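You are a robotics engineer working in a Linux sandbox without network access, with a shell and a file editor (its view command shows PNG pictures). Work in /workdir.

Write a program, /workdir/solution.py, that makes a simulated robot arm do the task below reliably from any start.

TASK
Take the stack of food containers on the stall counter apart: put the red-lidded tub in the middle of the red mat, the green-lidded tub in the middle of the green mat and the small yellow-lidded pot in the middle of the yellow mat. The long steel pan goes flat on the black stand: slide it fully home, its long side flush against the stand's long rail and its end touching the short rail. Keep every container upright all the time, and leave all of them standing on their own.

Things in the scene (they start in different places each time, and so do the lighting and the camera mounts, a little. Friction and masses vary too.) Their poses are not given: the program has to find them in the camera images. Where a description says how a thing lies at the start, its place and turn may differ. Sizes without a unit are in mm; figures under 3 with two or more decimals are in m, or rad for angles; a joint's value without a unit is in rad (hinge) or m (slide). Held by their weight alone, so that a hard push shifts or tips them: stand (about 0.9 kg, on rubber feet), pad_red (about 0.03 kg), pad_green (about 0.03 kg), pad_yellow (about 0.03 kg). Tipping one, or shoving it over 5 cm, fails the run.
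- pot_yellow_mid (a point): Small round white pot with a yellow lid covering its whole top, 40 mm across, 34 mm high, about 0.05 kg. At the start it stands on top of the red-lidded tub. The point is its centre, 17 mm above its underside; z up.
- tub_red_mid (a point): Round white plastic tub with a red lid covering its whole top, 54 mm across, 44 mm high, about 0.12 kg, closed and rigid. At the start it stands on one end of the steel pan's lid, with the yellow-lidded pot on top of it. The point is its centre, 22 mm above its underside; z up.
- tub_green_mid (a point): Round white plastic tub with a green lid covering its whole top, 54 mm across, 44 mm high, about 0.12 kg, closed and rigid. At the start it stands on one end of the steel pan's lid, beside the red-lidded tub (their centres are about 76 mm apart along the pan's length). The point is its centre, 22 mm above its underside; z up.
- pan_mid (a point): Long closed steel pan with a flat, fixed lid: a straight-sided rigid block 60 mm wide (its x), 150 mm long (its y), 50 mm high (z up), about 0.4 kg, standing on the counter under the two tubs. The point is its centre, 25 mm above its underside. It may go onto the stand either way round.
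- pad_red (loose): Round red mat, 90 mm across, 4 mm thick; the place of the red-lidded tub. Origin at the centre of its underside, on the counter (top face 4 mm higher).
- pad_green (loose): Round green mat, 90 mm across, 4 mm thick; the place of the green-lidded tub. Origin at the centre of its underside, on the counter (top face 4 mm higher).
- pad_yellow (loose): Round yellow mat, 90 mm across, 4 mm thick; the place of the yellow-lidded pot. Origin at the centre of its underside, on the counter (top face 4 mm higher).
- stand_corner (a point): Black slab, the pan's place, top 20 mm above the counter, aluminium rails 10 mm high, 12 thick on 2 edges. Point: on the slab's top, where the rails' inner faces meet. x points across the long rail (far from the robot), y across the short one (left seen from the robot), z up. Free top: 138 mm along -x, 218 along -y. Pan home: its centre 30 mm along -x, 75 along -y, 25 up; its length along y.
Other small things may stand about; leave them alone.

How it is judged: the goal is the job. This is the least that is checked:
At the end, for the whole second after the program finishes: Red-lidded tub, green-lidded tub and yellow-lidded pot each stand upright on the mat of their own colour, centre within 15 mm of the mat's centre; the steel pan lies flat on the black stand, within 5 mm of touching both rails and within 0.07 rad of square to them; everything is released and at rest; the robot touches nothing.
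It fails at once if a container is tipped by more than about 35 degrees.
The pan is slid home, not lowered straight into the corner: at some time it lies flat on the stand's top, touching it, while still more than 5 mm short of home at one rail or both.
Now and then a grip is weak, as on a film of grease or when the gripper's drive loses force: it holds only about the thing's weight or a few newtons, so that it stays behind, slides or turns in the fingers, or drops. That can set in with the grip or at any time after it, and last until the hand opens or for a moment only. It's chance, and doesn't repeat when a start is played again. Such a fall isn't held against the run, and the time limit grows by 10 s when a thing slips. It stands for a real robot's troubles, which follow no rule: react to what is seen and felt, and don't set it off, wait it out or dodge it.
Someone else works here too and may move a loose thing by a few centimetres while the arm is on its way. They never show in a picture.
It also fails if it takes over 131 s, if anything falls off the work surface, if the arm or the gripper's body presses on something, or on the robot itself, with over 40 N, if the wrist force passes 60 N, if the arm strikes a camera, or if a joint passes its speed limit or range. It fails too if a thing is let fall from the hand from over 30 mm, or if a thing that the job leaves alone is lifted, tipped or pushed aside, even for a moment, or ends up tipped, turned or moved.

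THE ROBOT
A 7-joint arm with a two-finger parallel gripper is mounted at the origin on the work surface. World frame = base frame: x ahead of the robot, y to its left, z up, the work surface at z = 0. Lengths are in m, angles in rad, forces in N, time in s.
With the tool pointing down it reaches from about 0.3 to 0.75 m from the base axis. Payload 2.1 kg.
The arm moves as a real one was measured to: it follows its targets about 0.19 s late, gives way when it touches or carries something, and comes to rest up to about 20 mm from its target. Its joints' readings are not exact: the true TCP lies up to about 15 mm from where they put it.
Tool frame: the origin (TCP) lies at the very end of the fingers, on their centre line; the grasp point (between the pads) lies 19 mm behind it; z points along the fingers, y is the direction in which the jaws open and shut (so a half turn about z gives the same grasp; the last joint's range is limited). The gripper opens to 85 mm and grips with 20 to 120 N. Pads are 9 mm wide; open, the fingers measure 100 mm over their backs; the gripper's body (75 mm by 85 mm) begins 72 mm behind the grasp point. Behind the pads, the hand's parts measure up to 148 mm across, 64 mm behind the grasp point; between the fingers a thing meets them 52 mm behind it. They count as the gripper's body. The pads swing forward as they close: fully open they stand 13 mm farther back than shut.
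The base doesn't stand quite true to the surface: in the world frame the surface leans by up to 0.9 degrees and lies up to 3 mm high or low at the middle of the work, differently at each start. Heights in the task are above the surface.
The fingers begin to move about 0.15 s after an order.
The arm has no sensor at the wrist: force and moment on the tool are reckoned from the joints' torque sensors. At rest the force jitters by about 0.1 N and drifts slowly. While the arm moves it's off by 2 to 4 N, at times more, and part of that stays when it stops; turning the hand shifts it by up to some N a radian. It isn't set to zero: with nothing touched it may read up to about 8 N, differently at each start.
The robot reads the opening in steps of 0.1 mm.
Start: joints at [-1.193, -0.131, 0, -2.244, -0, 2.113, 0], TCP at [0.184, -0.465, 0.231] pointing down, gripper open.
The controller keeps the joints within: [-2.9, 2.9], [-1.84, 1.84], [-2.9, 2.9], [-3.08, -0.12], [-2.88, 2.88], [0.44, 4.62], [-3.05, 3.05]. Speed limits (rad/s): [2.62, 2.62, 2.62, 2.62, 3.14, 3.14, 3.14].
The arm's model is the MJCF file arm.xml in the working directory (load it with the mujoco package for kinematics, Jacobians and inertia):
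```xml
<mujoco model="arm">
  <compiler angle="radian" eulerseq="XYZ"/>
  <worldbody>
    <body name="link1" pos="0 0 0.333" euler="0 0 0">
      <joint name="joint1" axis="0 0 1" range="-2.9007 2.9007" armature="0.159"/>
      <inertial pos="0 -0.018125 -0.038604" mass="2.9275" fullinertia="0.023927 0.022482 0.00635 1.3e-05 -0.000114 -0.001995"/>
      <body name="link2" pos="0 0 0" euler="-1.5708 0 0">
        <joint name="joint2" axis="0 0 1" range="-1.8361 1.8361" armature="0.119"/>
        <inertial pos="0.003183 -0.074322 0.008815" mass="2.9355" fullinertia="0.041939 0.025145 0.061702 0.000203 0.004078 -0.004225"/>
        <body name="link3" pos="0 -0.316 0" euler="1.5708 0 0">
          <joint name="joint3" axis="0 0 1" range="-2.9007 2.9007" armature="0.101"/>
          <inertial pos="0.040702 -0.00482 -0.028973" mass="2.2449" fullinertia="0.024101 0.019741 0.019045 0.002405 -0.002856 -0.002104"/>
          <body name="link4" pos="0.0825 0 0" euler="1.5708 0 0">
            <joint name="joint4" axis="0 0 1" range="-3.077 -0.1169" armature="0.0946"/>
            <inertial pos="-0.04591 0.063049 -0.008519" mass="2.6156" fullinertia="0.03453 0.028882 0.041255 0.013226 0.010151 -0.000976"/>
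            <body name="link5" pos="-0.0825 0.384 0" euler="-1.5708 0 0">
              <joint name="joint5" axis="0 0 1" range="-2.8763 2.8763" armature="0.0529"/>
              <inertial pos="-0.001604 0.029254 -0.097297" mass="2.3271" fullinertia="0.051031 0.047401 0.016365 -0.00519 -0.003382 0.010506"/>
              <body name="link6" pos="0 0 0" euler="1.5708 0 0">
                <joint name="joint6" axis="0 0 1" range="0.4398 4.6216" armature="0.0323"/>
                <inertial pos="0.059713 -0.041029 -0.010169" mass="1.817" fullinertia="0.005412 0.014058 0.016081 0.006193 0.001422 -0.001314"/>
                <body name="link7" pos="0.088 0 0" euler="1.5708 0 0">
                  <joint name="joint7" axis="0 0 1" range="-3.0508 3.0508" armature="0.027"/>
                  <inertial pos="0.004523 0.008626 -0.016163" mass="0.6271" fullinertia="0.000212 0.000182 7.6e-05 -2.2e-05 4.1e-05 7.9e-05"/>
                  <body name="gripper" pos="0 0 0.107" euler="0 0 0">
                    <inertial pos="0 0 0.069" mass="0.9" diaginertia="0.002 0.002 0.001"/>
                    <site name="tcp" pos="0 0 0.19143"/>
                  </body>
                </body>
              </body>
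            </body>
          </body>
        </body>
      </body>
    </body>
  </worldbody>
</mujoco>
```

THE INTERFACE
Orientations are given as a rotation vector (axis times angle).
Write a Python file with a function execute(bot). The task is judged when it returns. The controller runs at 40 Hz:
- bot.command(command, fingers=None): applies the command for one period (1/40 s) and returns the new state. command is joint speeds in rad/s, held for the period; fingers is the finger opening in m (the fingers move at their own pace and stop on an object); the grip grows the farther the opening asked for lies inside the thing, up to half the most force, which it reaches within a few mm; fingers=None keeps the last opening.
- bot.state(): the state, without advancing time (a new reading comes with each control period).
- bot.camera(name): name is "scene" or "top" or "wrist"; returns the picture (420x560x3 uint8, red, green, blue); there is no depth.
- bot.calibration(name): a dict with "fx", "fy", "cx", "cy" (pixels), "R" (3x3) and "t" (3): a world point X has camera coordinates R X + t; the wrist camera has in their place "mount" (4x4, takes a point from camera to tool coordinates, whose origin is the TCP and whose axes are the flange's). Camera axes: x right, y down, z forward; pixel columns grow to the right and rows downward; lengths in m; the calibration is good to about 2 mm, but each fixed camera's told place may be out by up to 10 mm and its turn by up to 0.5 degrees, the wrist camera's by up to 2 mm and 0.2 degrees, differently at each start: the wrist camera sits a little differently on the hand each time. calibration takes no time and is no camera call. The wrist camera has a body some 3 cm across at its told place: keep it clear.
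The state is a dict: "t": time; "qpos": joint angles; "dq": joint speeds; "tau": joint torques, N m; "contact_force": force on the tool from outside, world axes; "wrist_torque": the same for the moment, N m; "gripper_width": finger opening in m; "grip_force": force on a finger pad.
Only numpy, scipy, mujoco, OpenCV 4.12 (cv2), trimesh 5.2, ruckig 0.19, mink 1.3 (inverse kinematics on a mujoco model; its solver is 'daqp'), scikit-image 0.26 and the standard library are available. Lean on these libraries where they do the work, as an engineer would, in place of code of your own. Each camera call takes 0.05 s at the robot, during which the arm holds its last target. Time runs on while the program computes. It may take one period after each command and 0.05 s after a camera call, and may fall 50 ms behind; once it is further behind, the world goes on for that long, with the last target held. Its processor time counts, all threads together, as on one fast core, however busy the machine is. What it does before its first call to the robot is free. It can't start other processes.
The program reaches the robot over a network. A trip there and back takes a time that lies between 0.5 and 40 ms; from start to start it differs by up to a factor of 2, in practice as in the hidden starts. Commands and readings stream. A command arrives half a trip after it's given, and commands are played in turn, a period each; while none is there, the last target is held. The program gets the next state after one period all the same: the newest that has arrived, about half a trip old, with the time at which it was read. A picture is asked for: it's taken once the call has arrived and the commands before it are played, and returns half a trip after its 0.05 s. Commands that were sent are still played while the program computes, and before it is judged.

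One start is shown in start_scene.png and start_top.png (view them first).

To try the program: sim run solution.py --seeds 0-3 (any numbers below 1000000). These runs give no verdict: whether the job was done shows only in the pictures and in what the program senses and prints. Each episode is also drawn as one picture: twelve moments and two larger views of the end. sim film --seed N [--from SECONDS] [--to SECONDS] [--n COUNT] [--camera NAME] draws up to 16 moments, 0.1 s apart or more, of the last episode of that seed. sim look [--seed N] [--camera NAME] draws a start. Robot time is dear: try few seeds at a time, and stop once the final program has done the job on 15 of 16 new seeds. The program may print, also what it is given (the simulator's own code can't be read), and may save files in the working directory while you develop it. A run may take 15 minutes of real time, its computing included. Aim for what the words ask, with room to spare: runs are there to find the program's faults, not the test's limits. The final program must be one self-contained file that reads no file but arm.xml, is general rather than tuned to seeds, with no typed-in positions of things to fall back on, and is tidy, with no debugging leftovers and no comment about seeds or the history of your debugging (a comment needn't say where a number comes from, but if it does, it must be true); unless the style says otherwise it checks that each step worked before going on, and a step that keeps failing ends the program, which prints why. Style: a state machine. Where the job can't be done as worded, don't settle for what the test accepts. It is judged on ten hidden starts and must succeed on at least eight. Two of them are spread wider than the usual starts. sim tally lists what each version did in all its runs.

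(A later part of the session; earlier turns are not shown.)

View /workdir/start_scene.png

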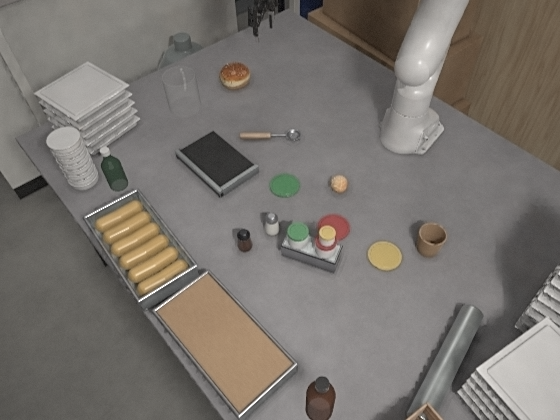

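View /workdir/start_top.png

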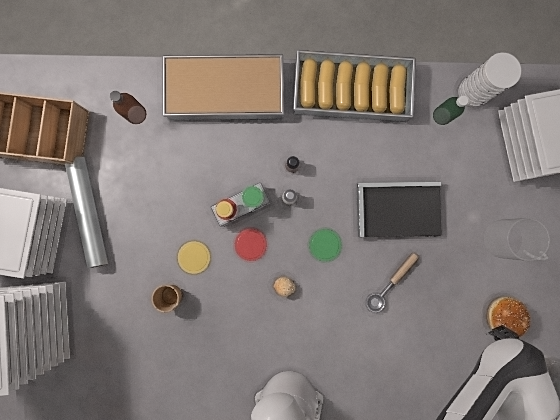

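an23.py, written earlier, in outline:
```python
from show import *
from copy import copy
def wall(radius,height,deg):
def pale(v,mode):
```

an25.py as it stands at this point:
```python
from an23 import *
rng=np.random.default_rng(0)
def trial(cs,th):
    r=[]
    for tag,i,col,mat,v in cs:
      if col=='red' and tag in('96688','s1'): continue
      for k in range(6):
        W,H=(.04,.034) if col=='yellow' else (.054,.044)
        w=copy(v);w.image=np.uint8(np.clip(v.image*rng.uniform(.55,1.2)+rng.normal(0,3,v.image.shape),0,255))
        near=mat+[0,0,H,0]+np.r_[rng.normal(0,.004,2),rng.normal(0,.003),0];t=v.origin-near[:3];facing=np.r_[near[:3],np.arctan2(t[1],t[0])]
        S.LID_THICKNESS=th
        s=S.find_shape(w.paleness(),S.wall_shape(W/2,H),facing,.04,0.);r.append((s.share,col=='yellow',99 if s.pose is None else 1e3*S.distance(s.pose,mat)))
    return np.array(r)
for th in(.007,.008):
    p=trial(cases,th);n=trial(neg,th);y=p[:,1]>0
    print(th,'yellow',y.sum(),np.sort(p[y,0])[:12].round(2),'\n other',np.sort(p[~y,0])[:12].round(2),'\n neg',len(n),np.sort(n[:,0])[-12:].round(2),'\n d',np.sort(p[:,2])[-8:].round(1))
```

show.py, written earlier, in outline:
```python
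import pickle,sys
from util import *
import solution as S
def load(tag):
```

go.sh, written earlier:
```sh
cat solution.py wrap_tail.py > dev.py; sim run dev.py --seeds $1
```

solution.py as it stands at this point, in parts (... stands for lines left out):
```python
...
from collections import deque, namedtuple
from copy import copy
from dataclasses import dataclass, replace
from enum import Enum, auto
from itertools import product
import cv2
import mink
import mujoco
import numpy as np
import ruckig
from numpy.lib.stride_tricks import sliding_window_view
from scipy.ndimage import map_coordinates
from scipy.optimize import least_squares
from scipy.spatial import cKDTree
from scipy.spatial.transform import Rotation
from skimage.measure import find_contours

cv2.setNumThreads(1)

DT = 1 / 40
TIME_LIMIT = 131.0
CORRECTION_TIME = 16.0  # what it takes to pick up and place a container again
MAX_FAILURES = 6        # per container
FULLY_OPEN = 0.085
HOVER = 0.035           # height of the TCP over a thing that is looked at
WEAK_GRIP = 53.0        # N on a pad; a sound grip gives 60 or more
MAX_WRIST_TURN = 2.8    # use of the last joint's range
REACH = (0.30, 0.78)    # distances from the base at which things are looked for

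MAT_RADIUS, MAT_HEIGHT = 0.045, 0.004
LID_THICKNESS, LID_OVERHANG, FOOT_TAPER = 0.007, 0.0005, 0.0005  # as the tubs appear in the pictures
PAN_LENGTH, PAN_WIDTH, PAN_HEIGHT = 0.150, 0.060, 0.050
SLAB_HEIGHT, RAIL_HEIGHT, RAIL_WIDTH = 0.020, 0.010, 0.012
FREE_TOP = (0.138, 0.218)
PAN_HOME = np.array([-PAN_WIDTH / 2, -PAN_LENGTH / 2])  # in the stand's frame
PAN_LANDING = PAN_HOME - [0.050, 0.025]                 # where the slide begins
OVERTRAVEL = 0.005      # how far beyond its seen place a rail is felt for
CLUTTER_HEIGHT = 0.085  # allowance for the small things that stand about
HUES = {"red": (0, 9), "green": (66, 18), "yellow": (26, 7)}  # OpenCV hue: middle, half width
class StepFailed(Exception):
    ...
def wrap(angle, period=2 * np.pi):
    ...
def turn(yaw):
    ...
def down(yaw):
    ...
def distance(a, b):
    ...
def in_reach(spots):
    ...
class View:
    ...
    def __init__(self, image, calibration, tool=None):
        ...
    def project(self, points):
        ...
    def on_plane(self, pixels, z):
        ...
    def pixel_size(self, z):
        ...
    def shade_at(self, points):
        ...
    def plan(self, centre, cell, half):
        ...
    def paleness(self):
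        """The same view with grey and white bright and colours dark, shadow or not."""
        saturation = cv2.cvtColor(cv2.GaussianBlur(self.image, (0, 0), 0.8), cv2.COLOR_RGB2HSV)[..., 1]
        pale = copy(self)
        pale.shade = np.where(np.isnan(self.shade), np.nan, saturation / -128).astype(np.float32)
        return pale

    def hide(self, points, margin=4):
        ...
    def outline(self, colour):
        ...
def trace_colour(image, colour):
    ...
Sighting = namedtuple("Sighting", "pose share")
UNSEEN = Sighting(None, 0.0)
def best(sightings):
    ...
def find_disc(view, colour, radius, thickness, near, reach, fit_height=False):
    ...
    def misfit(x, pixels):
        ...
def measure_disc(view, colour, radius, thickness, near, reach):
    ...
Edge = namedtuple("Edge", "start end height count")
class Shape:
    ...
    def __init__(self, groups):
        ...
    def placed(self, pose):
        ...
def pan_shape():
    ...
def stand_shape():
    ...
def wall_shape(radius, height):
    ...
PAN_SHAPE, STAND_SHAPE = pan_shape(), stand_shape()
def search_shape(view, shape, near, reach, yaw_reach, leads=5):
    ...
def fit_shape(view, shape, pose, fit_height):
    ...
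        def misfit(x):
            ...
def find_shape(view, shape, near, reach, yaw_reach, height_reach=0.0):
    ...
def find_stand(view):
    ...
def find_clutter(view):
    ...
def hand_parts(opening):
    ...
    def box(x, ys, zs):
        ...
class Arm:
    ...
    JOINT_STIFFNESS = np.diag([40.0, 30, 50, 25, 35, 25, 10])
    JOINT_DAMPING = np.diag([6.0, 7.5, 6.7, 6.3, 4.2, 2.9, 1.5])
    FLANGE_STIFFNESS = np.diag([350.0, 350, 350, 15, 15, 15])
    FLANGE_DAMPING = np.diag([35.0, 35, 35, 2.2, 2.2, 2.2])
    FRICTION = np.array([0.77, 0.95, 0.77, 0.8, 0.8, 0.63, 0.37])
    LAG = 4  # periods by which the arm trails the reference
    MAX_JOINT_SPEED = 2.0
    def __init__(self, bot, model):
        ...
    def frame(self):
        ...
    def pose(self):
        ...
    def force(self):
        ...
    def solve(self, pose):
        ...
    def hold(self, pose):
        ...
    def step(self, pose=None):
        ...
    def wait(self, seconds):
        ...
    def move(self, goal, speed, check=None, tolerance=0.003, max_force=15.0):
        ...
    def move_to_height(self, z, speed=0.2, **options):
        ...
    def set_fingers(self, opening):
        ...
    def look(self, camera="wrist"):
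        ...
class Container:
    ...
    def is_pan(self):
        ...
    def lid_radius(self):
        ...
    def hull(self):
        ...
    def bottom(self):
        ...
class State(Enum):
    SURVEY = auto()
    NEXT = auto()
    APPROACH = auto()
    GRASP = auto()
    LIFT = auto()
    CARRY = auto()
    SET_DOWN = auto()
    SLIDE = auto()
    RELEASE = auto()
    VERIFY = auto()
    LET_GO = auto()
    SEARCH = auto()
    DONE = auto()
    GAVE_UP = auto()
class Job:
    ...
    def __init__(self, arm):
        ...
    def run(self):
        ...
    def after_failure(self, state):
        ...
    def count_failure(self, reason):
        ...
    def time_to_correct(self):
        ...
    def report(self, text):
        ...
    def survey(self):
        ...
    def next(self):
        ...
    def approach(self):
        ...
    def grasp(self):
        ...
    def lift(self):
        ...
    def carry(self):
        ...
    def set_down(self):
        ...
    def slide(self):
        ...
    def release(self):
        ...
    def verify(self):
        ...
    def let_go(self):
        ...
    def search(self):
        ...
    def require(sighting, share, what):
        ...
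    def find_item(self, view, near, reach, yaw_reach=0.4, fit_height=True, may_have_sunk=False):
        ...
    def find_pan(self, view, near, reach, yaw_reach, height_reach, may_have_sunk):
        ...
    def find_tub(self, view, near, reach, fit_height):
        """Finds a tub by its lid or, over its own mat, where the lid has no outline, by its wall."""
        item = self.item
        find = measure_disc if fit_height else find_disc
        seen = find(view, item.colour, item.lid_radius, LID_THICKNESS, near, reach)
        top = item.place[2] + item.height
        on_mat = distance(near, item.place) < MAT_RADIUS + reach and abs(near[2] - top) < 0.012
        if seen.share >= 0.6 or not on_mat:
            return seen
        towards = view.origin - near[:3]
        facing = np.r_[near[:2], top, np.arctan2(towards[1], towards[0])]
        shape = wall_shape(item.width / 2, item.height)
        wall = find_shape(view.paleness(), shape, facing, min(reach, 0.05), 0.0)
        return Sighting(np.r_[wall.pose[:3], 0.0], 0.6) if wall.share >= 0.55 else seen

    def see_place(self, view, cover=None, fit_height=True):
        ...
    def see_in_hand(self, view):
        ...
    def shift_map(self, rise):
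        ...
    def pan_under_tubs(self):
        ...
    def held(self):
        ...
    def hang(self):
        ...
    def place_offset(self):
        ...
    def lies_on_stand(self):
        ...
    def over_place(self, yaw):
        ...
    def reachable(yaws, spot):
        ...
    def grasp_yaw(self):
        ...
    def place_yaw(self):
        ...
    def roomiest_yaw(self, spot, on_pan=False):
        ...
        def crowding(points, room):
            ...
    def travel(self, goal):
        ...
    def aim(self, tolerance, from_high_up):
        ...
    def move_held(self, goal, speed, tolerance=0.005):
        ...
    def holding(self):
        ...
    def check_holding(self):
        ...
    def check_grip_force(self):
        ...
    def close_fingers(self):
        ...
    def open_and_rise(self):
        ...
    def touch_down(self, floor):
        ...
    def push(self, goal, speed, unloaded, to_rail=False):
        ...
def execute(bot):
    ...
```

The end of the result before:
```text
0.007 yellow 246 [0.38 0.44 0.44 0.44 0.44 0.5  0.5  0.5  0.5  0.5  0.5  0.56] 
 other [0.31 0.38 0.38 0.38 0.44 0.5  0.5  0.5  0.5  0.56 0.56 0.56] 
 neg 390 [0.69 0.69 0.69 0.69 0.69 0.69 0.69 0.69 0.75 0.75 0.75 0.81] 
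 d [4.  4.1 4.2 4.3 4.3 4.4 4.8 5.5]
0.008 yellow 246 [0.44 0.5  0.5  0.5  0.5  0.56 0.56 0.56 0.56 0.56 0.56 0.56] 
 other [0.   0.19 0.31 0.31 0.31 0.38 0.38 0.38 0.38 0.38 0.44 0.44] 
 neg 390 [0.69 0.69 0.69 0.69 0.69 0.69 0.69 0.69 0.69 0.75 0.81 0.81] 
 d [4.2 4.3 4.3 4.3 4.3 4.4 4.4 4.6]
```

```bash
cd /workdir && cat > an25.py <<'E'
from an23 import *
def trial(cs,scale,noise):
    r=[];rng=np.random.default_rng(0)
    for tag,i,col,mat,v in cs:
      if col=='red' and tag in('96688','s1'): continue
      for k in range(3):
        W,H=(.04,.034) if col=='yellow' else (.054,.044)
        w=copy(v);w.image=np.uint8(np.clip(v.image*rng.uniform(.55,1.2)+rng.normal(0,noise,v.image.shape),0,255))
        near=mat+[0,0,H,0]+np.r_[rng.normal(0,.004,2),rng.normal(0,.003),0];t=v.origin-near[:3];facing=np.r_[near[:3],np.arctan2(t[1],t[0])]
        p=w.paleness();p.shade=p.shade*np.float32(128/scale)
        s=S.find_shape(p,S.wall_shape(W/2,H),facing,.04,0.);r.append((s.share,col=='yellow',99 if s.pose is None else 1e3*S.distance(s.pose,mat)))
    return np.array(r)
for noise in(0,3):
  for sc in(128,255,350,450):
    p=trial(cases,sc,noise);n=trial(neg,sc,noise);y=p[:,1]>0
    print(noise,sc,'yellow',np.sort(p[y,0])[:6].round(2),'other',np.sort(p[~y,0])[:6].round(2),'neg',np.sort(n[:,0])[-6:].round(2),'d',np.sort(p[:,2])[-2:].round(1))
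E
python an25.py
```

```text
0 128 yellow [0.38 0.44 0.5  0.56 0.56 0.56] other [0.31 0.38 0.5  0.56 0.62 0.69] neg [0.19 0.19 0.25 0.25 0.25 0.31] d [4.6 4.8]
0 255 yellow [0.38 0.5  0.56 0.56 0.56 0.56] other [0.31 0.38 0.5  0.56 0.62 0.69] neg [0.   0.   0.   0.   0.12 0.12] d [4.6 4.8]
0 350 yellow [0.38 0.5  0.5  0.5  0.56 0.56] other [0.31 0.38 0.5  0.56 0.62 0.69] neg [0.   0.   0.   0.   0.   0.25] d [4.6 4.8]
0 450 yellow [0.38 0.5  0.5  0.56 0.56 0.56] other [0.31 0.38 0.5  0.56 0.62 0.69] neg [0. 0. 0. 0. 0. 0.] d [4.6 4.8]
3 128 yellow [0.44 0.44 0.44 0.56 0.56 0.62] other [0.5  0.56 0.56 0.56 0.56 0.62] neg [0.69 0.69 0.69 0.69 0.69 0.75] d [4.6 4.8]
3 255 yellow [0.44 0.44 0.5  0.56 0.56 0.62] other [0.5  0.56 0.56 0.56 0.62 0.62] neg [0.31 0.31 0.38 0.38 0.44 0.62] d [4.5 4.7]
3 350 yellow [0.44 0.44 0.44 0.56 0.56 0.56] other [0.5  0.56 0.56 0.56 0.62 0.62] neg [0.19 0.19 0.19 0.19 0.19 0.38] d [4.5 4.7]
3 450 yellow [0.44 0.5  0.5  0.56 0.56 0.56] other [0.5  0.56 0.56 0.62 0.62 0.62] neg [0.06 0.06 0.12 0.12 0.19 0.31] d [4.5 4.7]
```

```bash
cd /workdir && python - <<'E'
s=open('solution.py').read()
s=s.replace('''        """The same view with grey and white bright and colours dark, shadow or not."""''','''        """The same view with grey and white bright and colours dark, shadow or not.
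        Its contrast is low, so that only a clear loss of colour counts as an edge."""''')
s=s.replace("saturation / -128","saturation / -450").replace("if wall.share >= 0.55 else","if wall.share >= 0.3 else")
open('solution.py','w').write(s)
E
sh go.sh 202; sim tally | tail -15
```

```text
seed 202: ran (76.38 s, 1.52 s of it while the program computed)
  peaks (forces smoothed over 0.04 s; joint_speed as a share of its limit): {'wrist_N': 11.27, 'joint_speed': 0.38}
  printed:
     12.3 s  yellow pot: stands (-0.2, -2.8) mm from its place
     26.3 s  red tub: stands (1.6, -3.0) mm from its place
     41.5 s  green tub: stands (2.0, -1.7) mm from its place
     65.3 s  pan: stands (-1.7, 0.4) mm from its place, 0.001 rad from square
     68.9 s  yellow pot: stands (-0.1, -2.8) mm from its place
     71.9 s  red tub: stands (1.6, -2.9) mm from its place
     75.0 s  green tub: stands (2.1, -1.3) mm from its place
    Done: every container stands in its place.
    log 58377
seed 202 drawn, picture: /workdir/pics/film_36_202.png
1 run
versions 1-5: 8 runs
version 6, dev.py: 2 runs, on seeds 3-4; peak wrist force 13 N, highest fall 0 mm, largest shift of a thing to be left alone 0 mm
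version 7, dev.py: 4 runs, on seeds 4-7; peak wrist force 15 N, highest fall 0 mm, largest shift of a thing to be left alone 0 mm
version 8, dev.py: 6 runs, on seeds 103,107-108,112,120,125; peak wrist force 13 N, highest fall 0 mm, largest shift of a thing to be left alone 0 mm
version 9, devi.py: 2 runs, on seeds 109,111; peak wrist force 10 N, highest fall 86 mm, largest shift of a thing to be left alone 0 mm
version 10, devi.py: 1 runs, on seeds 109; peak wrist force 14 N, highest fall 8 mm, largest shift of a thing to be left alone 0 mm
version 11, devi.py: 1 runs, on seeds 111; peak wrist force 3 N, highest fall 25 mm, largest shift of a thing to be left alone 0 mm
version 12, devi.py: 2 runs, on seeds 113,115; peak wrist force 10 N, highest fall 80 mm, largest shift of a thing to be left alone 6 mm
version 13, devi.py: 1 runs, on seeds 117; peak wrist force 10 N, highest fall 6 mm, largest shift of a thing to be left alone 0 mm
version 14, dev.py: 3 runs, on seeds 118,121,123; peak wrist force 11 N, highest fall 0 mm, largest shift of a thing to be left alone 0 mm
version 15, solution.py: 4 runs, on seeds 200-203; peak wrist force 10 N, highest fall 0 mm, largest shift of a thing to be left alone 0 mm
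version 16, dev.py: 1 runs, on seeds 200; peak wrist force 10 N, highest fall 0 mm, largest shift of a thing to be left alone 0 mm
version 17, dev.py: 1 runs, on seeds 202; peak wrist force 11 N, highest fall 0 mm, largest shift of a thing to be left alone 0 mm
The program as it stands hasn't run.
```

```bash
cd /workdir && md5sum solution.py && sim run solution.py --seeds 204-207
```

```text
b5a333609dc6094e3e8f4dcb6ae58c8c  solution.py
seed 204: ran (71.88 s, 1.48 s of it while the program computed)
  peaks (forces smoothed over 0.04 s; joint_speed as a share of its limit): {'wrist_N': 9.07, 'joint_speed': 0.48}
  printed:
     13.5 s  yellow pot: stands (1.2, -2.2) mm from its place
     27.9 s  red tub: stands (0.2, -2.7) mm from its place
     40.5 s  green tub: stands (0.2, -2.9) mm from its place
     61.5 s  pan: stands (-1.8, 0.5) mm from its place, 0.003 rad from square
     64.5 s  yellow pot: stands (1.1, -2.2) mm from its place
     67.8 s  red tub: stands (0.2, -2.8) mm from its place
     70.6 s  green tub: stands (0.1, -2.7) mm from its place
    Done: every container stands in its place.
seed 205: ran (73.41 s, 1.55 s of it while the program computed)
  peaks (forces smoothed over 0.04 s; joint_speed as a share of its limit): {'wrist_N': 8.56, 'joint_speed': 0.51}; upsets: ['pad_red was moved 21 mm at 1.9 s']
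  printed:
     13.4 s  yellow pot: stands (0.7, -2.8) mm from its place
     27.9 s  red tub: stands (-0.6, -2.6) mm from its place
     41.5 s  green tub: stands (0.5, -1.4) mm from its place
     62.4 s  pan: stands (-2.0, 0.8) mm from its place, 0.008 rad from square
     65.7 s  yellow pot: stands (0.5, -2.6) mm from its place
     69.1 s  red tub: stands (-0.6, -2.5) mm from its place
     72.1 s  green tub: stands (0.3, -1.1) mm from its place
    Done: every container stands in its place.
seed 206: ran (74.97 s, 1.44 s of it while the program computed)
  peaks (forces smoothed over 0.04 s; joint_speed as a share of its limit): {'wrist_N': 10.29, 'joint_speed': 0.56}; upsets: ['pad_red was moved 22 mm at 21.6 s']
  printed:
     12.6 s  yellow pot: stands (-0.5, -2.9) mm from its place
     27.8 s  red tub: stands (1.8, -1.4) mm from its place
     41.4 s  green tub: stands (-0.5, -3.1) mm from its place
     63.2 s  pan: stands (-2.4, 0.8) mm from its place, 0.006 rad from square
     66.3 s  yellow pot: stands (-0.7, -2.7) mm from its place
     69.9 s  red tub: stands (1.7, -1.4) mm from its place
     73.7 s  green tub: stands (-0.7, -3.0) mm from its place
    Done: every container stands in its place.
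seed 207: ran (73.98 s, 1.59 s of it while the program computed)
  peaks (forces smoothed over 0.04 s; joint_speed as a share of its limit): {'wrist_N': 8.32, 'joint_speed': 0.49}; upsets: ['pad_red was moved 16 mm at 1.4 s']
  printed:
     12.3 s  yellow pot: stands (0.4, -2.7) mm from its place
     26.1 s  red tub: stands (-0.2, -2.7) mm from its place
     40.1 s  green tub: stands (2.0, -1.4) mm from its place
     62.4 s  pan: stands (-1.3, 0.5) mm from its place, -0.001 rad from square
     65.8 s  yellow pot: stands (0.2, -2.9) mm from its place
     68.8 s  red tub: stands (0.0, -2.5) mm from its place
     72.7 s  green tub: stands (1.9, -1.5) mm from its place
    Done: every container stands in its place.
seed 204 drawn, picture: /workdir/pics/film_40_204.png
seed 205 drawn, picture: /workdir/pics/film_40_205.png
seed 206 drawn, picture: /workdir/pics/film_40_206.png
seed 207 drawn, picture: /workdir/pics/film_40_207.png
4 run
```

```bash
cd /workdir && python -c "
import cv2,numpy as np
ims=[cv2.imread(f'pics/film_40_{s}.png')[675:] for s in range(204,208)]
cv2.imwrite('m.png',np.vstack(ims))"
```

View /workdir/m.png

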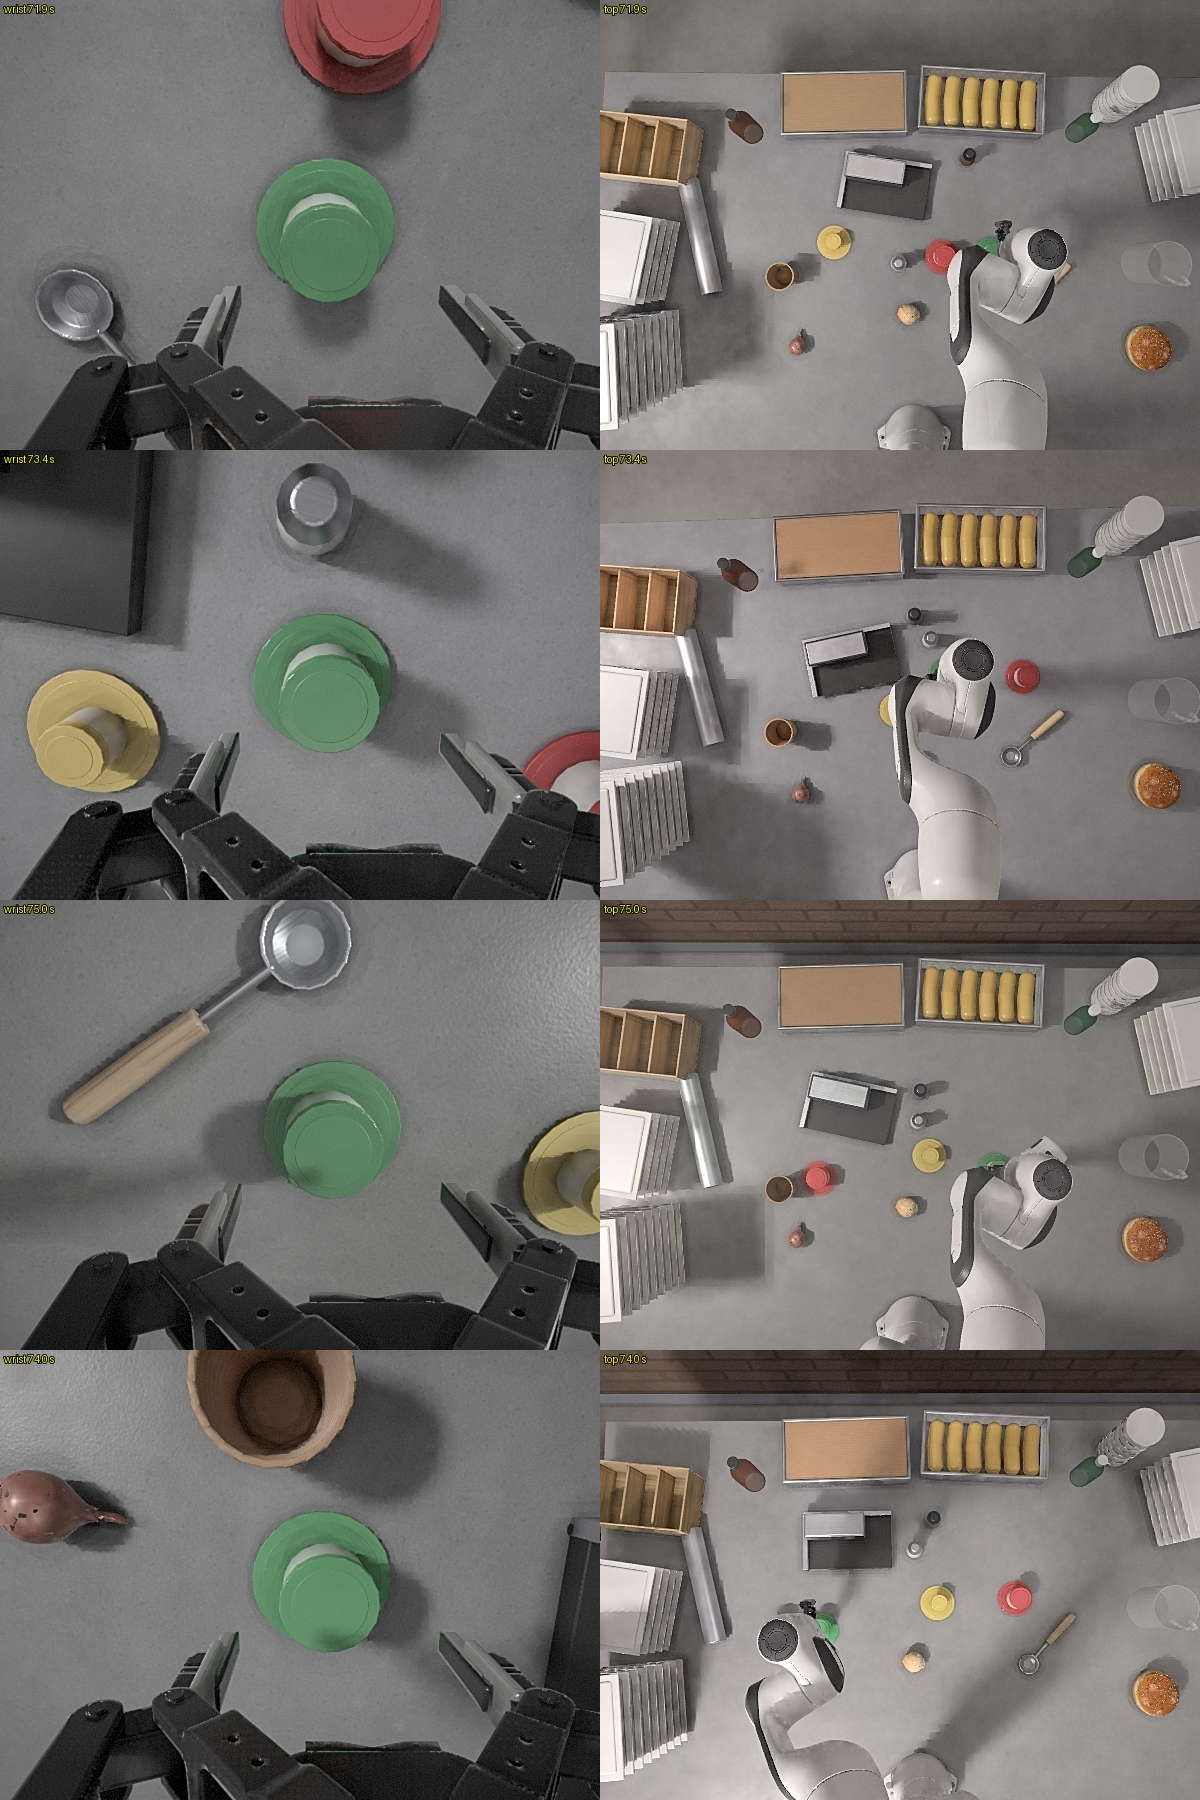

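```bash
cd /workdir && sim run solution.py --seeds 208-211
```

```text
seed 208: ran (75.69 s, 1.18 s of it while the program computed)
  peaks (forces smoothed over 0.04 s; joint_speed as a share of its limit): {'wrist_N': 8.72, 'joint_speed': 0.59}
  printed:
     13.0 s  yellow pot: stands (0.8, -1.2) mm from its place
     28.1 s  red tub: stands (1.4, -2.5) mm from its place
     42.2 s  green tub: stands (-0.5, -2.2) mm from its place
     64.7 s  pan: stands (-2.0, 0.4) mm from its place, 0.007 rad from square
     67.9 s  yellow pot: stands (0.9, -1.2) mm from its place
     70.8 s  red tub: stands (1.4, -2.6) mm from its place
     74.4 s  green tub: stands (-0.5, -2.3) mm from its place
    Done: every container stands in its place.
seed 209: stopped at 131.01 s: out of time (131.01 s, 6.05 s of it while the program computed)
  peaks (forces smoothed over 0.04 s; joint_speed as a share of its limit): {'wrist_N': 8.52, 'joint_speed': 0.55}
  printed:
     13.0 s  yellow pot: stands (0.8, -3.1) mm from its place
     25.8 s  red tub: stands (0.9, -2.7) mm from its place
     39.5 s  green tub: stands (-0.1, -1.7) mm from its place
     65.0 s  pan: VERIFY failed: it is (0.1, 4.2) mm from its place, 0.005 rad from square
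     83.8 s  pan: VERIFY failed: it is (0.9, 4.3) mm from its place, 0.001 rad from square
     93.5 s  pan: VERIFY failed: it is (0.7, 4.3) mm from its place, -0.002 rad from square
    112.6 s  pan: VERIFY failed: it is (1.0, 4.3) mm from its place, -0.002 rad from square
seed 210: ran (75.18 s, 1.78 s of it while the program computed)
  peaks (forces smoothed over 0.04 s; joint_speed as a share of its limit): {'wrist_N': 7.61, 'joint_speed': 0.58}; upsets: ['pad_red was moved 23 mm at 2.0 s']
  printed:
     13.7 s  yellow pot: stands (2.2, -2.5) mm from its place
     26.9 s  red tub: stands (-1.6, -2.1) mm from its place
     40.2 s  green tub: stands (0.5, -2.1) mm from its place
     63.7 s  pan: stands (-1.0, 1.0) mm from its place, 0.002 rad from square
     66.9 s  yellow pot: stands (2.2, -2.4) mm from its place
     70.3 s  red tub: stands (-1.7, -2.1) mm from its place
     73.9 s  green tub: stands (0.6, -2.0) mm from its place
    Done: every container stands in its place.
seed 211: ran (75.28 s, 1.28 s of it while the program computed)
  peaks (forces smoothed over 0.04 s; joint_speed as a share of its limit): {'wrist_N': 8.96, 'joint_speed': 0.54}; upsets: ['pad_red was moved 22 mm at 7.0 s']
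  printed:
     12.8 s  yellow pot: stands (0.7, -2.8) mm from its place
     27.9 s  red tub: stands (0.4, -1.8) mm from its place
     41.6 s  green tub: stands (1.5, -1.8) mm from its place
     65.1 s  pan: stands (-1.0, 0.6) mm from its place, 0.003 rad from square
     68.1 s  yellow pot: stands (0.5, -2.8) mm from its place
     71.1 s  red tub: stands (0.4, -1.7) mm from its place
     74.0 s  green tub: stands (1.4, -1.7) mm from its place
    Done: every container stands in its place.
seed 208 drawn, picture: /workdir/pics/film_44_208.png
seed 209 drawn, picture: /workdir/pics/film_44_209.png
seed 210 drawn, picture: /workdir/pics/film_44_210.png
seed 211 drawn, picture: /workdir/pics/film_44_211.png
4 run
```

View /workdir/pics/film_44_209.png

```bash
cd /workdir && sed 's/^MAX_FAILURES = 6/MAX_FAILURES = 2/' solution.py | cat - wrap_tail.py > dev.py && sim run dev.py --seeds 209
```

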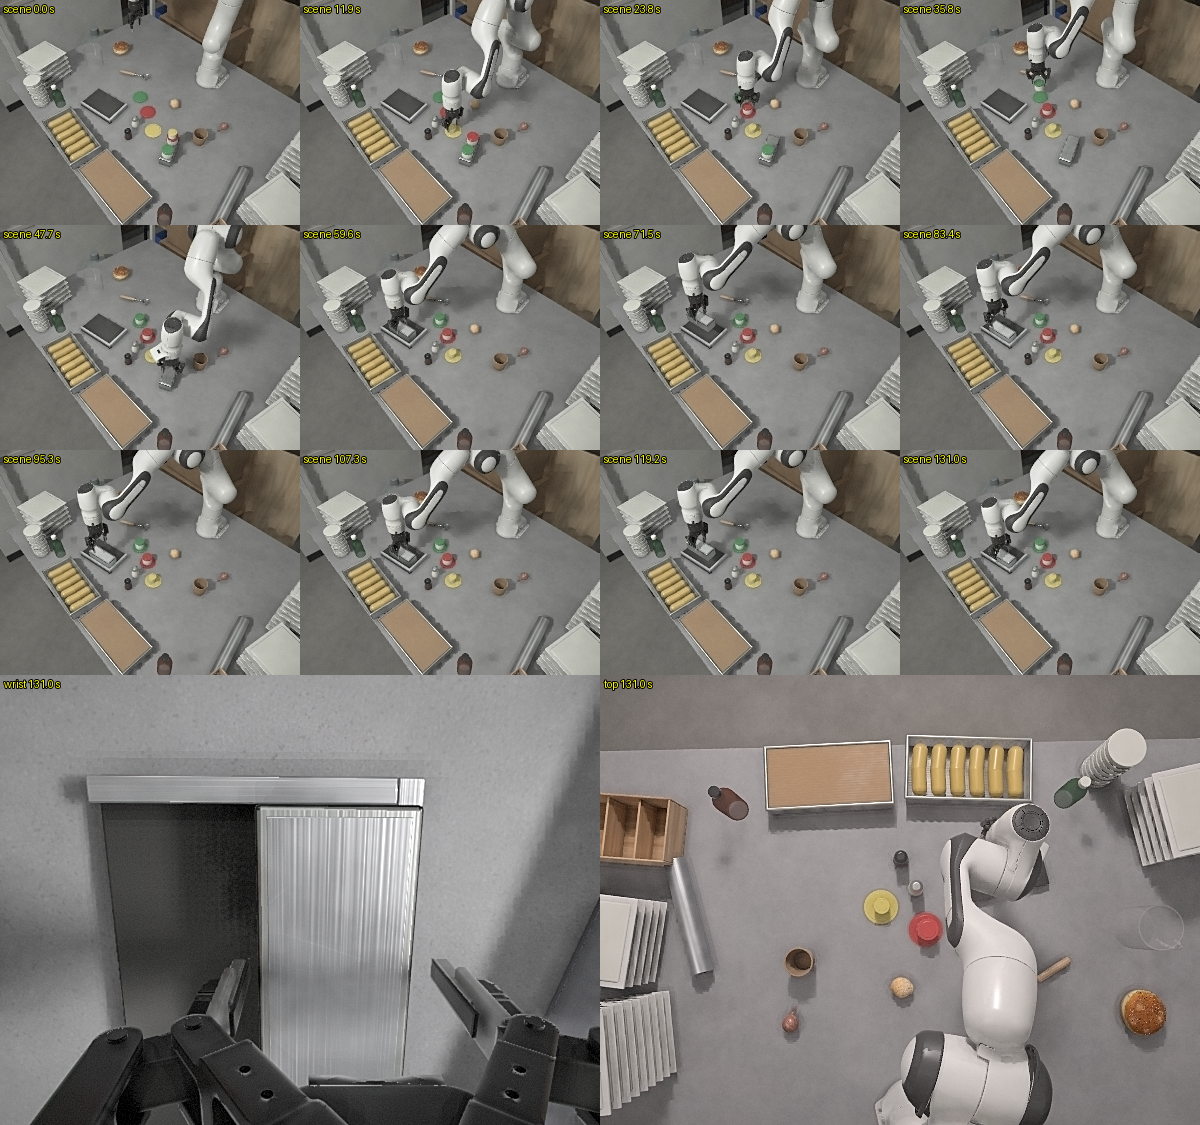

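```text
seed 209: ran (76.28 s, 2.73 s of it while the program computed)
  peaks (forces smoothed over 0.04 s; joint_speed as a share of its limit): {'wrist_N': 8.08, 'joint_speed': 0.55}
  printed:
     12.9 s  yellow pot: stands (1.0, -3.1) mm from its place
     25.8 s  red tub: stands (1.0, -2.9) mm from its place
     39.4 s  green tub: stands (0.2, -1.9) mm from its place
     65.0 s  pan: VERIFY failed: it is (0.1, 4.4) mm from its place, 0.004 rad from square
     74.8 s  pan: VERIFY failed: it is (0.1, 4.1) mm from its place, -0.012 rad from square
    Gave up on the pan at failure 2. VERIFY failed: it is (0.1, 4.1) mm from its place, -0.012 rad from square.
    log 27875
seed 209 drawn, picture: /workdir/pics/film_45_209.png
1 run
```

```bash
cd /workdir && python show.py 27875 i 64.5 66 1.9; cp m.png a.png; python - <<'E'
from show import *
log,pics,fits,cal,views=load('27875')
for f in fits:
    if f[1]=='find_shape' and isinstance(f[2][0],str) and f[0]>0: print(f[0],round(pics[f[0]][2]['t'],1),f[2][0],np.round(f[2][1]*1e3,1),f[2][2:],None if f[4][0] is None else np.round(f[4][0]*1e3,1),round(f[4][1],2))
E
```

View /workdir/a.png

```text
23 44.1 pan [544.9 208.4  54.  490.3] (0.005, 0.03, 0.003) [546.2 213.8  52.2 464.5] 0.91
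24 44.7 pan [546.2 213.8  52.2 464.5] (0.005, 0.03, 0.003) [546.  213.5  51.4 465.4] 0.95
25 46.2 pan [546.  213.5  51.4 465.4] (0.005, 0.03, 0.0) [545.4 215.5  51.4 470.6] 0.61
26 46.9 pan [546.8 214.1  52.9 464.5] (0.005, 0.03, 0.003) [545.8 215.   53.2 470.3] 0.83
26 46.9 pan [546.8 214.1  43.9 464.5] (0.015, 0.1, 0.015) [545.8 215.   53.2 469.9] 0.83
27 48.8 pan [543.3 213.8  62.4 465. ] (0.005, 0.03, 0.003) [543.5 213.9  62.5 469.2] 0.78
27 48.8 pan [543.3 213.8  53.4 465. ] (0.015, 0.1, 0.015) [543.5 213.8  62.5 469. ] 0.78
28 53.4 pan [  594.5  -261.5   156.6 -1358.3] (0.005, 0.03, 0.003) [  593.9  -257.9   158.4 -1359.5] 0.65
28 53.4 pan [  594.5  -261.5   147.6 -1358.3] (0.015, 0.1, 0.015) [  593.9  -257.9   158.4 -1359.9] 0.65
28 53.4 stand [ 653.8 -147.5   26.9  209.1] (0.06, 0.3, 0.015) [ 651.2 -146.4   25.7  201.6] 1.0
29 55.5 stand [ 651.2 -146.4   25.7  201.6] (0.006, 0.03) [ 651.4 -145.2   25.7  204.6] 1.0
30 57.6 pan [  594.1  -265.7    79.8 -1369.4] (0.005, 0.03, 0.003) [  594.5  -260.7    75.8 -1359.1] 0.65
30 57.6 pan [  594.1  -265.7    70.8 -1369.4] (0.015, 0.1, 0.015) [  598.   -263.7    66.9 -1358.8] 0.7
30 57.6 stand [ 651.4 -145.2   25.7  204.6] (0.006, 0.03) [ 651.3 -144.7   25.7  204.9] 0.99
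31 65.0 pan [  636.6  -220.1    75.7 -1366. ] (0.005, 0.03, 0.0) [  635.4  -221.9    75.7 -1368. ] 0.63
31 65.0 stand [ 651.3 -144.7   25.7  204.9] (0.006, 0.03) [ 650.8 -146.8   25.7  199. ] 0.86
32 65.8 pan [  635.4  -221.9    75.7 -1368. ] (0.005, 0.03, 0.003) [  637.8  -224.9    81.5 -1357.4] 0.58
32 65.8 pan [  635.4  -221.9    75.7 -1368. ] (0.06, 0.4, 0.003) [  636.1  -225.4    78.5 -1363.2] 0.67
33 67.3 pan [  637.8  -224.9    81.5 -1357.4] (0.005, 0.03, 0.0) [  634.5  -220.9    81.5 -1365.2] 0.54
33 67.3 pan [  637.8  -224.9    81.5 -1357.4] (0.04, 0.4, 0.0) [  634.5  -220.9    81.5 -1364.4] 0.54
34 68.2 pan [  636.9  -225.2    81.7 -1359.4] (0.005, 0.03, 0.003) [  638.5  -224.3    82.3 -1365.2] 0.76
34 68.2 pan [  636.9  -225.2    72.7 -1359.4] (0.015, 0.1, 0.015) [  641.1  -223.8    65.4 -1366.3] 0.87
34 68.2 stand [ 650.8 -146.8   25.7  199. ] (0.006, 0.03) [ 651.1 -145.5   25.7  197.1] 1.0
35 74.8 pan [  640.4  -222.8    75.7 -1373.5] (0.005, 0.03, 0.0) [  635.9  -221.5    75.7 -1383.9] 0.87
35 74.8 stand [ 651.1 -145.5   25.7  197.1] (0.006, 0.03) [ 651.1 -146.1   25.7  199.3] 0.91
```

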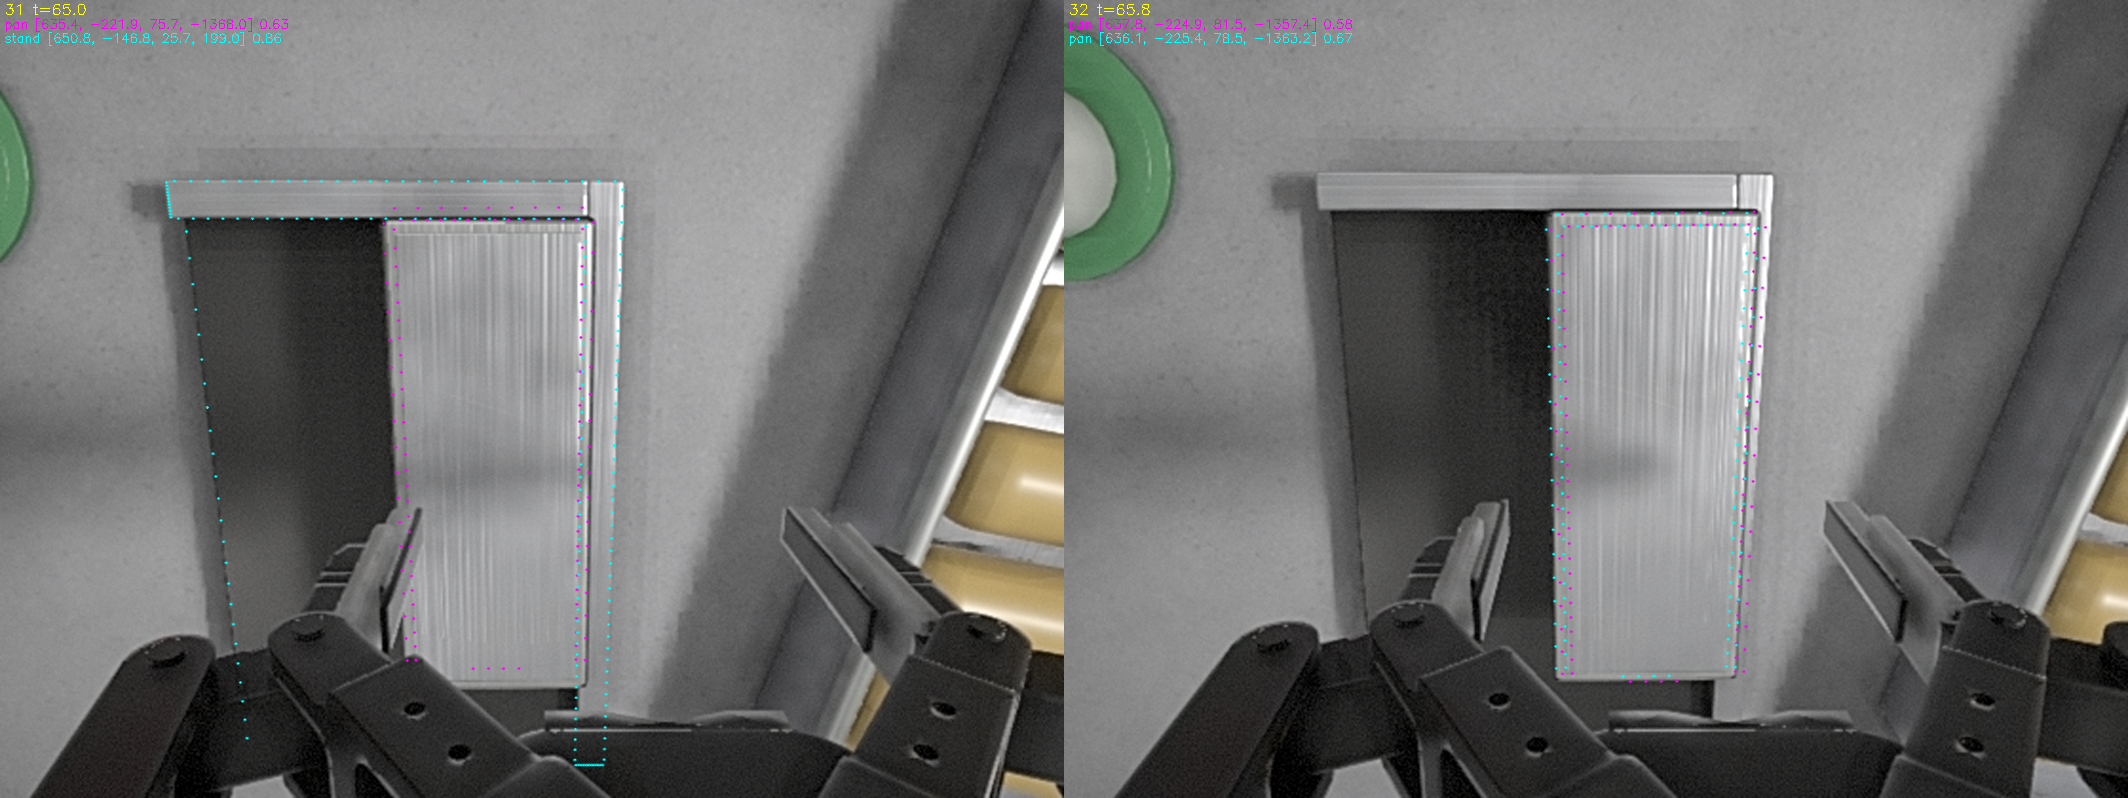

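```bash
cd /workdir && cat > an26.py <<'E'
from show import *
import glob,os
D=[]
for fn in sorted(glob.glob('d/*.pkl'),key=os.path.getmtime):
    tag=fn[2:-4]
    try: log,pics,fits,cal,views=load(tag)
    except Exception as e: continue
    byp={}
    for f in fits:
        if f[1]=='find_shape' and isinstance(f[2][0],str) and pics[f[0]][0]=='wrist': byp.setdefault(f[0],[]).append(f)
    hov=None;rel=None;row=[]
    for i,fs in sorted(byp.items()):
        pan=[f for f in fs if f[2][0]=='pan' and f[4][0] is not None];st=[f for f in fs if f[2][0]=='stand' and f[4][0] is not None]
        if not pan: continue
        T=fk(pics[i][2]['qpos']);w=pics[i][2]['gripper_width'];hand=np.r_[T[:3,3],np.arctan2(T[1,0],T[0,0])]
        p=pan[0][4][0];near=pan[0][2][1]
        if w>.066 and st:
            c=st[-1][4][0];tr=np.r_[c[:2]+S.turn(c[3])@(S.PAN_HOME+[-.001,0]),c[2]+.05,p[3]]
            if S.distance(tr,p)<.008: D.append((tag,i,'home',tr,views[i]))
        elif w>.066 and p[2]-hand[2]<-.01:
            hov=p if pan[0][4][1]>.8 else None;rel=None
            if hov is not None and S.distance(p,hand)<.005: D.append((tag,i,'hover',p,views[i]))
        elif hov is not None:
            if w>.066: D.append((tag,i,'open',hov,views[i]));continue
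            if rel is None: rel=np.r_[(hov-hand)[:2]@S.turn(hand[3]),hov[2]-hand[2],S.wrap(hov[3]-hand[3],np.pi)];rel[1]=0;rel[3]=0
            tr=hand+np.r_[S.turn(hand[3])@rel[:2],rel[2:]]
            D.append((tag,i,'held' if not st else 'heldstand',tr,views[i]))
pickle.dump(D,open('pans.pkl','wb'))
import collections;print(collections.Counter(d[2] for d in D))
E
python an26.py
cat > an27.py <<'E'
from show import *
from multiprocessing import Pool
D=pickle.load(open('pans.pkl','rb'))
def shape(ni=14,no=9,nf=4,wf=.01,si=28,so=18,far=.003):
    far=.075-far;ends,sides=[S.Edge((far,-wf),(far,wf),.0015,nf)],[]
    for inset,h,c,cs in((.0038,.0015,ni,si),(.0006,-.0005,no,so)):
        x,y=.075-inset,.03-inset
        ends.append(S.Edge((-x,y),(-x,-y),h,c));sides+=[S.Edge((-x,-y),(x,-y),h,cs),S.Edge((x,y),(-x,y),h,cs)]
    return S.Shape([ends,sides])
def ev(kw):
    sh=shape(**kw);R={}
    for tag,i,kind,tr,v in D:
        s=S.find_shape(v,sh,tr,.005,.03,0. if kind in('home','open') else .003)
        e=np.r_[9,9,9] if s.pose is None else np.r_[(s.pose-tr)[:2]@S.turn(tr[3]),s.pose[2]-tr[2]]*1e3
        R.setdefault(kind,[]).append(np.r_[e,s.share])
    o=str(kw)
    for k,r in sorted(R.items()):
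        r=np.array(r);m=np.median(r,0);a=np.abs(r-m)
        o+='\n   %-9s n=%d med %s  out(x>2.3,y>2,z>4) %d %d %d  rms %s share min %s'%(k,len(r),m.round(2),(a[:,0]>2.3).sum(),(a[:,1]>2).sum(),(a[:,2]>4).sum(),np.sqrt((a[:,:3]**2).mean(0)).round(2),np.sort(r[:,3])[:3].round(2))
    return o
if __name__=='__main__':
    V=eval(sys.argv[1])
    with Pool(min(len(V),8)) as p:
        for o in p.map(ev,V): print(o)
E
nproc; time python an27.py "[{},dict(nf=10,wf=.015),dict(ni=12,no=12),dict(ni=12,no=12,nf=10,wf=.015),dict(ni=12,no=12,nf=10,wf=.015,si=24,so=24),dict(ni=10,no=14,nf=8,wf=.015)]"
```

```text
Counter({'hover': 47, 'heldstand': 47, 'held': 38, 'open': 31, 'home': 23})
4
{}
   held      n=38 med [-0.89  1.65 -0.25  0.91]  out(x>2.3,y>2,z>4) 0 0 2  rms [1.05 0.79 1.84] share min [0.67 0.83 0.83]
   heldstand n=47 med [-1.13  1.65 -2.18  0.88]  out(x>2.3,y>2,z>4) 2 1 2  rms [1.24 0.93 2.01] share min [0.43 0.61 0.61]
   home      n=23 med [-0.73  0.12  0.    0.85]  out(x>2.3,y>2,z>4) 4 1 0  rms [1.58 1.03 0.  ] share min [0.59 0.65 0.68]
   hover     n=47 med [-0.01 -0.01  0.18  0.93]  out(x>2.3,y>2,z>4) 17 2 0  rms [2.33 0.66 2.22] share min [0.67 0.74 0.75]
   open      n=31 med [-0.91  0.4   0.    0.64]  out(x>2.3,y>2,z>4) 10 2 0  rms [2.76 1.16 0.  ] share min [0.46 0.46 0.46]
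{'nf': 10, 'wf': 0.015}
   held      n=38 med [-0.89  1.65 -0.25  0.91]  out(x>2.3,y>2,z>4) 0 0 2  rms [1.05 0.79 1.83] share min [0.67 0.83 0.83]
   heldstand n=47 med [-1.13  1.65 -2.13  0.87]  out(x>2.3,y>2,z>4) 2 2 3  rms [1.27 1.   2.03] share min [0.61 0.61 0.65]
   home      n=23 med [-0.63  0.41  0.    0.78]  out(x>2.3,y>2,z>4) 3 2 0  rms [1.43 1.2  0.  ] share min [0.58 0.66 0.67]
   hover     n=47 med [-0.01 -0.02  1.95  0.93]  out(x>2.3,y>2,z>4) 20 1 1  rms [2.49 0.39 2.16] share min [0.63 0.64 0.7 ]
   open      n=31 med [-0.91  0.4   0.    0.75]  out(x>2.3,y>2,z>4) 10 2 0  rms [2.76 1.17 0.  ] share min [0.46 0.46 0.46]
{'ni': 12, 'no': 12}
   held      n=38 med [-0.93  1.66 -0.25  0.95]  out(x>2.3,y>2,z>4) 0 0 2  rms [1.04 0.8  1.84] share min [0.67 0.69 0.83]
   heldstand n=47 med [-1.18  1.65 -2.18  0.87]  out(x>2.3,y>2,z>4) 1 1 2  rms [1.21 0.93 2.  ] share min [0.54 0.62 0.62]
   home      n=23 med [-0.67  0.42  0.    0.86]  out(x>2.3,y>2,z>4) 1 1 0  rms [0.89 1.04 0.  ] share min [0.64 0.65 0.65]
   hover     n=47 med [-0.03 -0.01  0.14  0.95]  out(x>2.3,y>2,z>4) 17 2 0  rms [2.34 0.66 2.23] share min [0.54 0.63 0.63]
   open      n=31 med [-0.91 -0.11  0.    0.64]  out(x>2.3,y>2,z>4) 10 2 0  rms [2.79 1.18 0.  ] share min [0.38 0.38 0.47]
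{'ni': 12, 'no': 12, 'nf': 10, 'wf': 0.015}
   held      n=38 med [-0.93  1.66 -0.25  0.95]  out(x>2.3,y>2,z>4) 0 0 2  rms [1.04 0.8  1.84] share min [0.67 0.69 0.83]
   heldstand n=47 med [-1.18  1.65 -2.18  0.87]  out(x>2.3,y>2,z>4) 1 1 2  rms [1.21 0.93 2.  ] share min [0.54 0.62 0.62]
   home      n=23 med [-0.58  0.13  0.    0.77]  out(x>2.3,y>2,z>4) 3 1 0  rms [1.35 1.03 0.  ] share min [0.56 0.59 0.66]
   hover     n=47 med [-0.06 -0.03  0.9   0.95]  out(x>2.3,y>2,z>4) 18 2 0  rms [2.37 0.6  2.04] share min [0.58 0.59 0.65]
   open      n=31 med [-0.91 -0.1   0.    0.74]  out(x>2.3,y>2,z>4) 10 2 0  rms [2.79 1.18 0.  ] share min [0.38 0.38 0.45]
{'ni': 12, 'no': 12, 'nf': 10, 'wf': 0.015, 'si': 24, 'so': 24}
   held      n=38 med [-0.92  1.64 -0.26  0.92]  out(x>2.3,y>2,z>4) 0 0 0  rms [1.03 0.82 1.92] share min [0.67 0.8  0.8 ]
   heldstand n=47 med [-1.18  1.7  -2.09  0.86]  out(x>2.3,y>2,z>4) 1 0 2  rms [1.21 0.88 2.01] share min [0.54 0.61 0.62]
   home      n=23 med [-0.56  0.4   0.    0.77]  out(x>2.3,y>2,z>4) 3 2 0  rms [1.35 1.17 0.  ] share min [0.56 0.59 0.61]
   hover     n=47 med [-0.05 -0.03  0.95  0.94]  out(x>2.3,y>2,z>4) 17 2 0  rms [2.34 0.59 2.12] share min [0.55 0.59 0.64]
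   open      n=31 med [-0.91 -0.11  0.    0.72]  out(x>2.3,y>2,z>4) 10 2 0  rms [2.78 1.26 0.  ] share min [0.36 0.36 0.38]
{'ni': 10, 'no': 14, 'nf': 8, 'wf': 0.015}
   held      n=38 med [-0.93  1.66 -0.26  0.92]  out(x>2.3,y>2,z>4) 0 0 2  rms [1.02 0.8  1.83] share min [0.69 0.75 0.79]
   heldstand n=47 med [-1.07  1.72 -2.11  0.87]  out(x>2.3,y>2,z>4) 0 2 2  rms [1.04 0.93 1.96] share min [0.54 0.54 0.58]
   home      n=23 med [-0.54  0.13  0.    0.77]  out(x>2.3,y>2,z>4) 3 0 0  rms [1.23 0.81 0.  ] share min [0.44 0.66 0.67]
   hover     n=47 med [-0.08 -0.02  0.64  0.93]  out(x>2.3,y>2,z>4) 21 1 1  rms [2.5  0.39 2.18] share min [0.55 0.55 0.63]
   open      n=31 med [-0.94  0.37  0.    0.75]  out(x>2.3,y>2,z>4) 10 2 0  rms [2.84 1.18 0.  ] share min [0.46 0.46 0.48]

real	0m11.661s
user	0m41.836s
sys	0m0.338s
```

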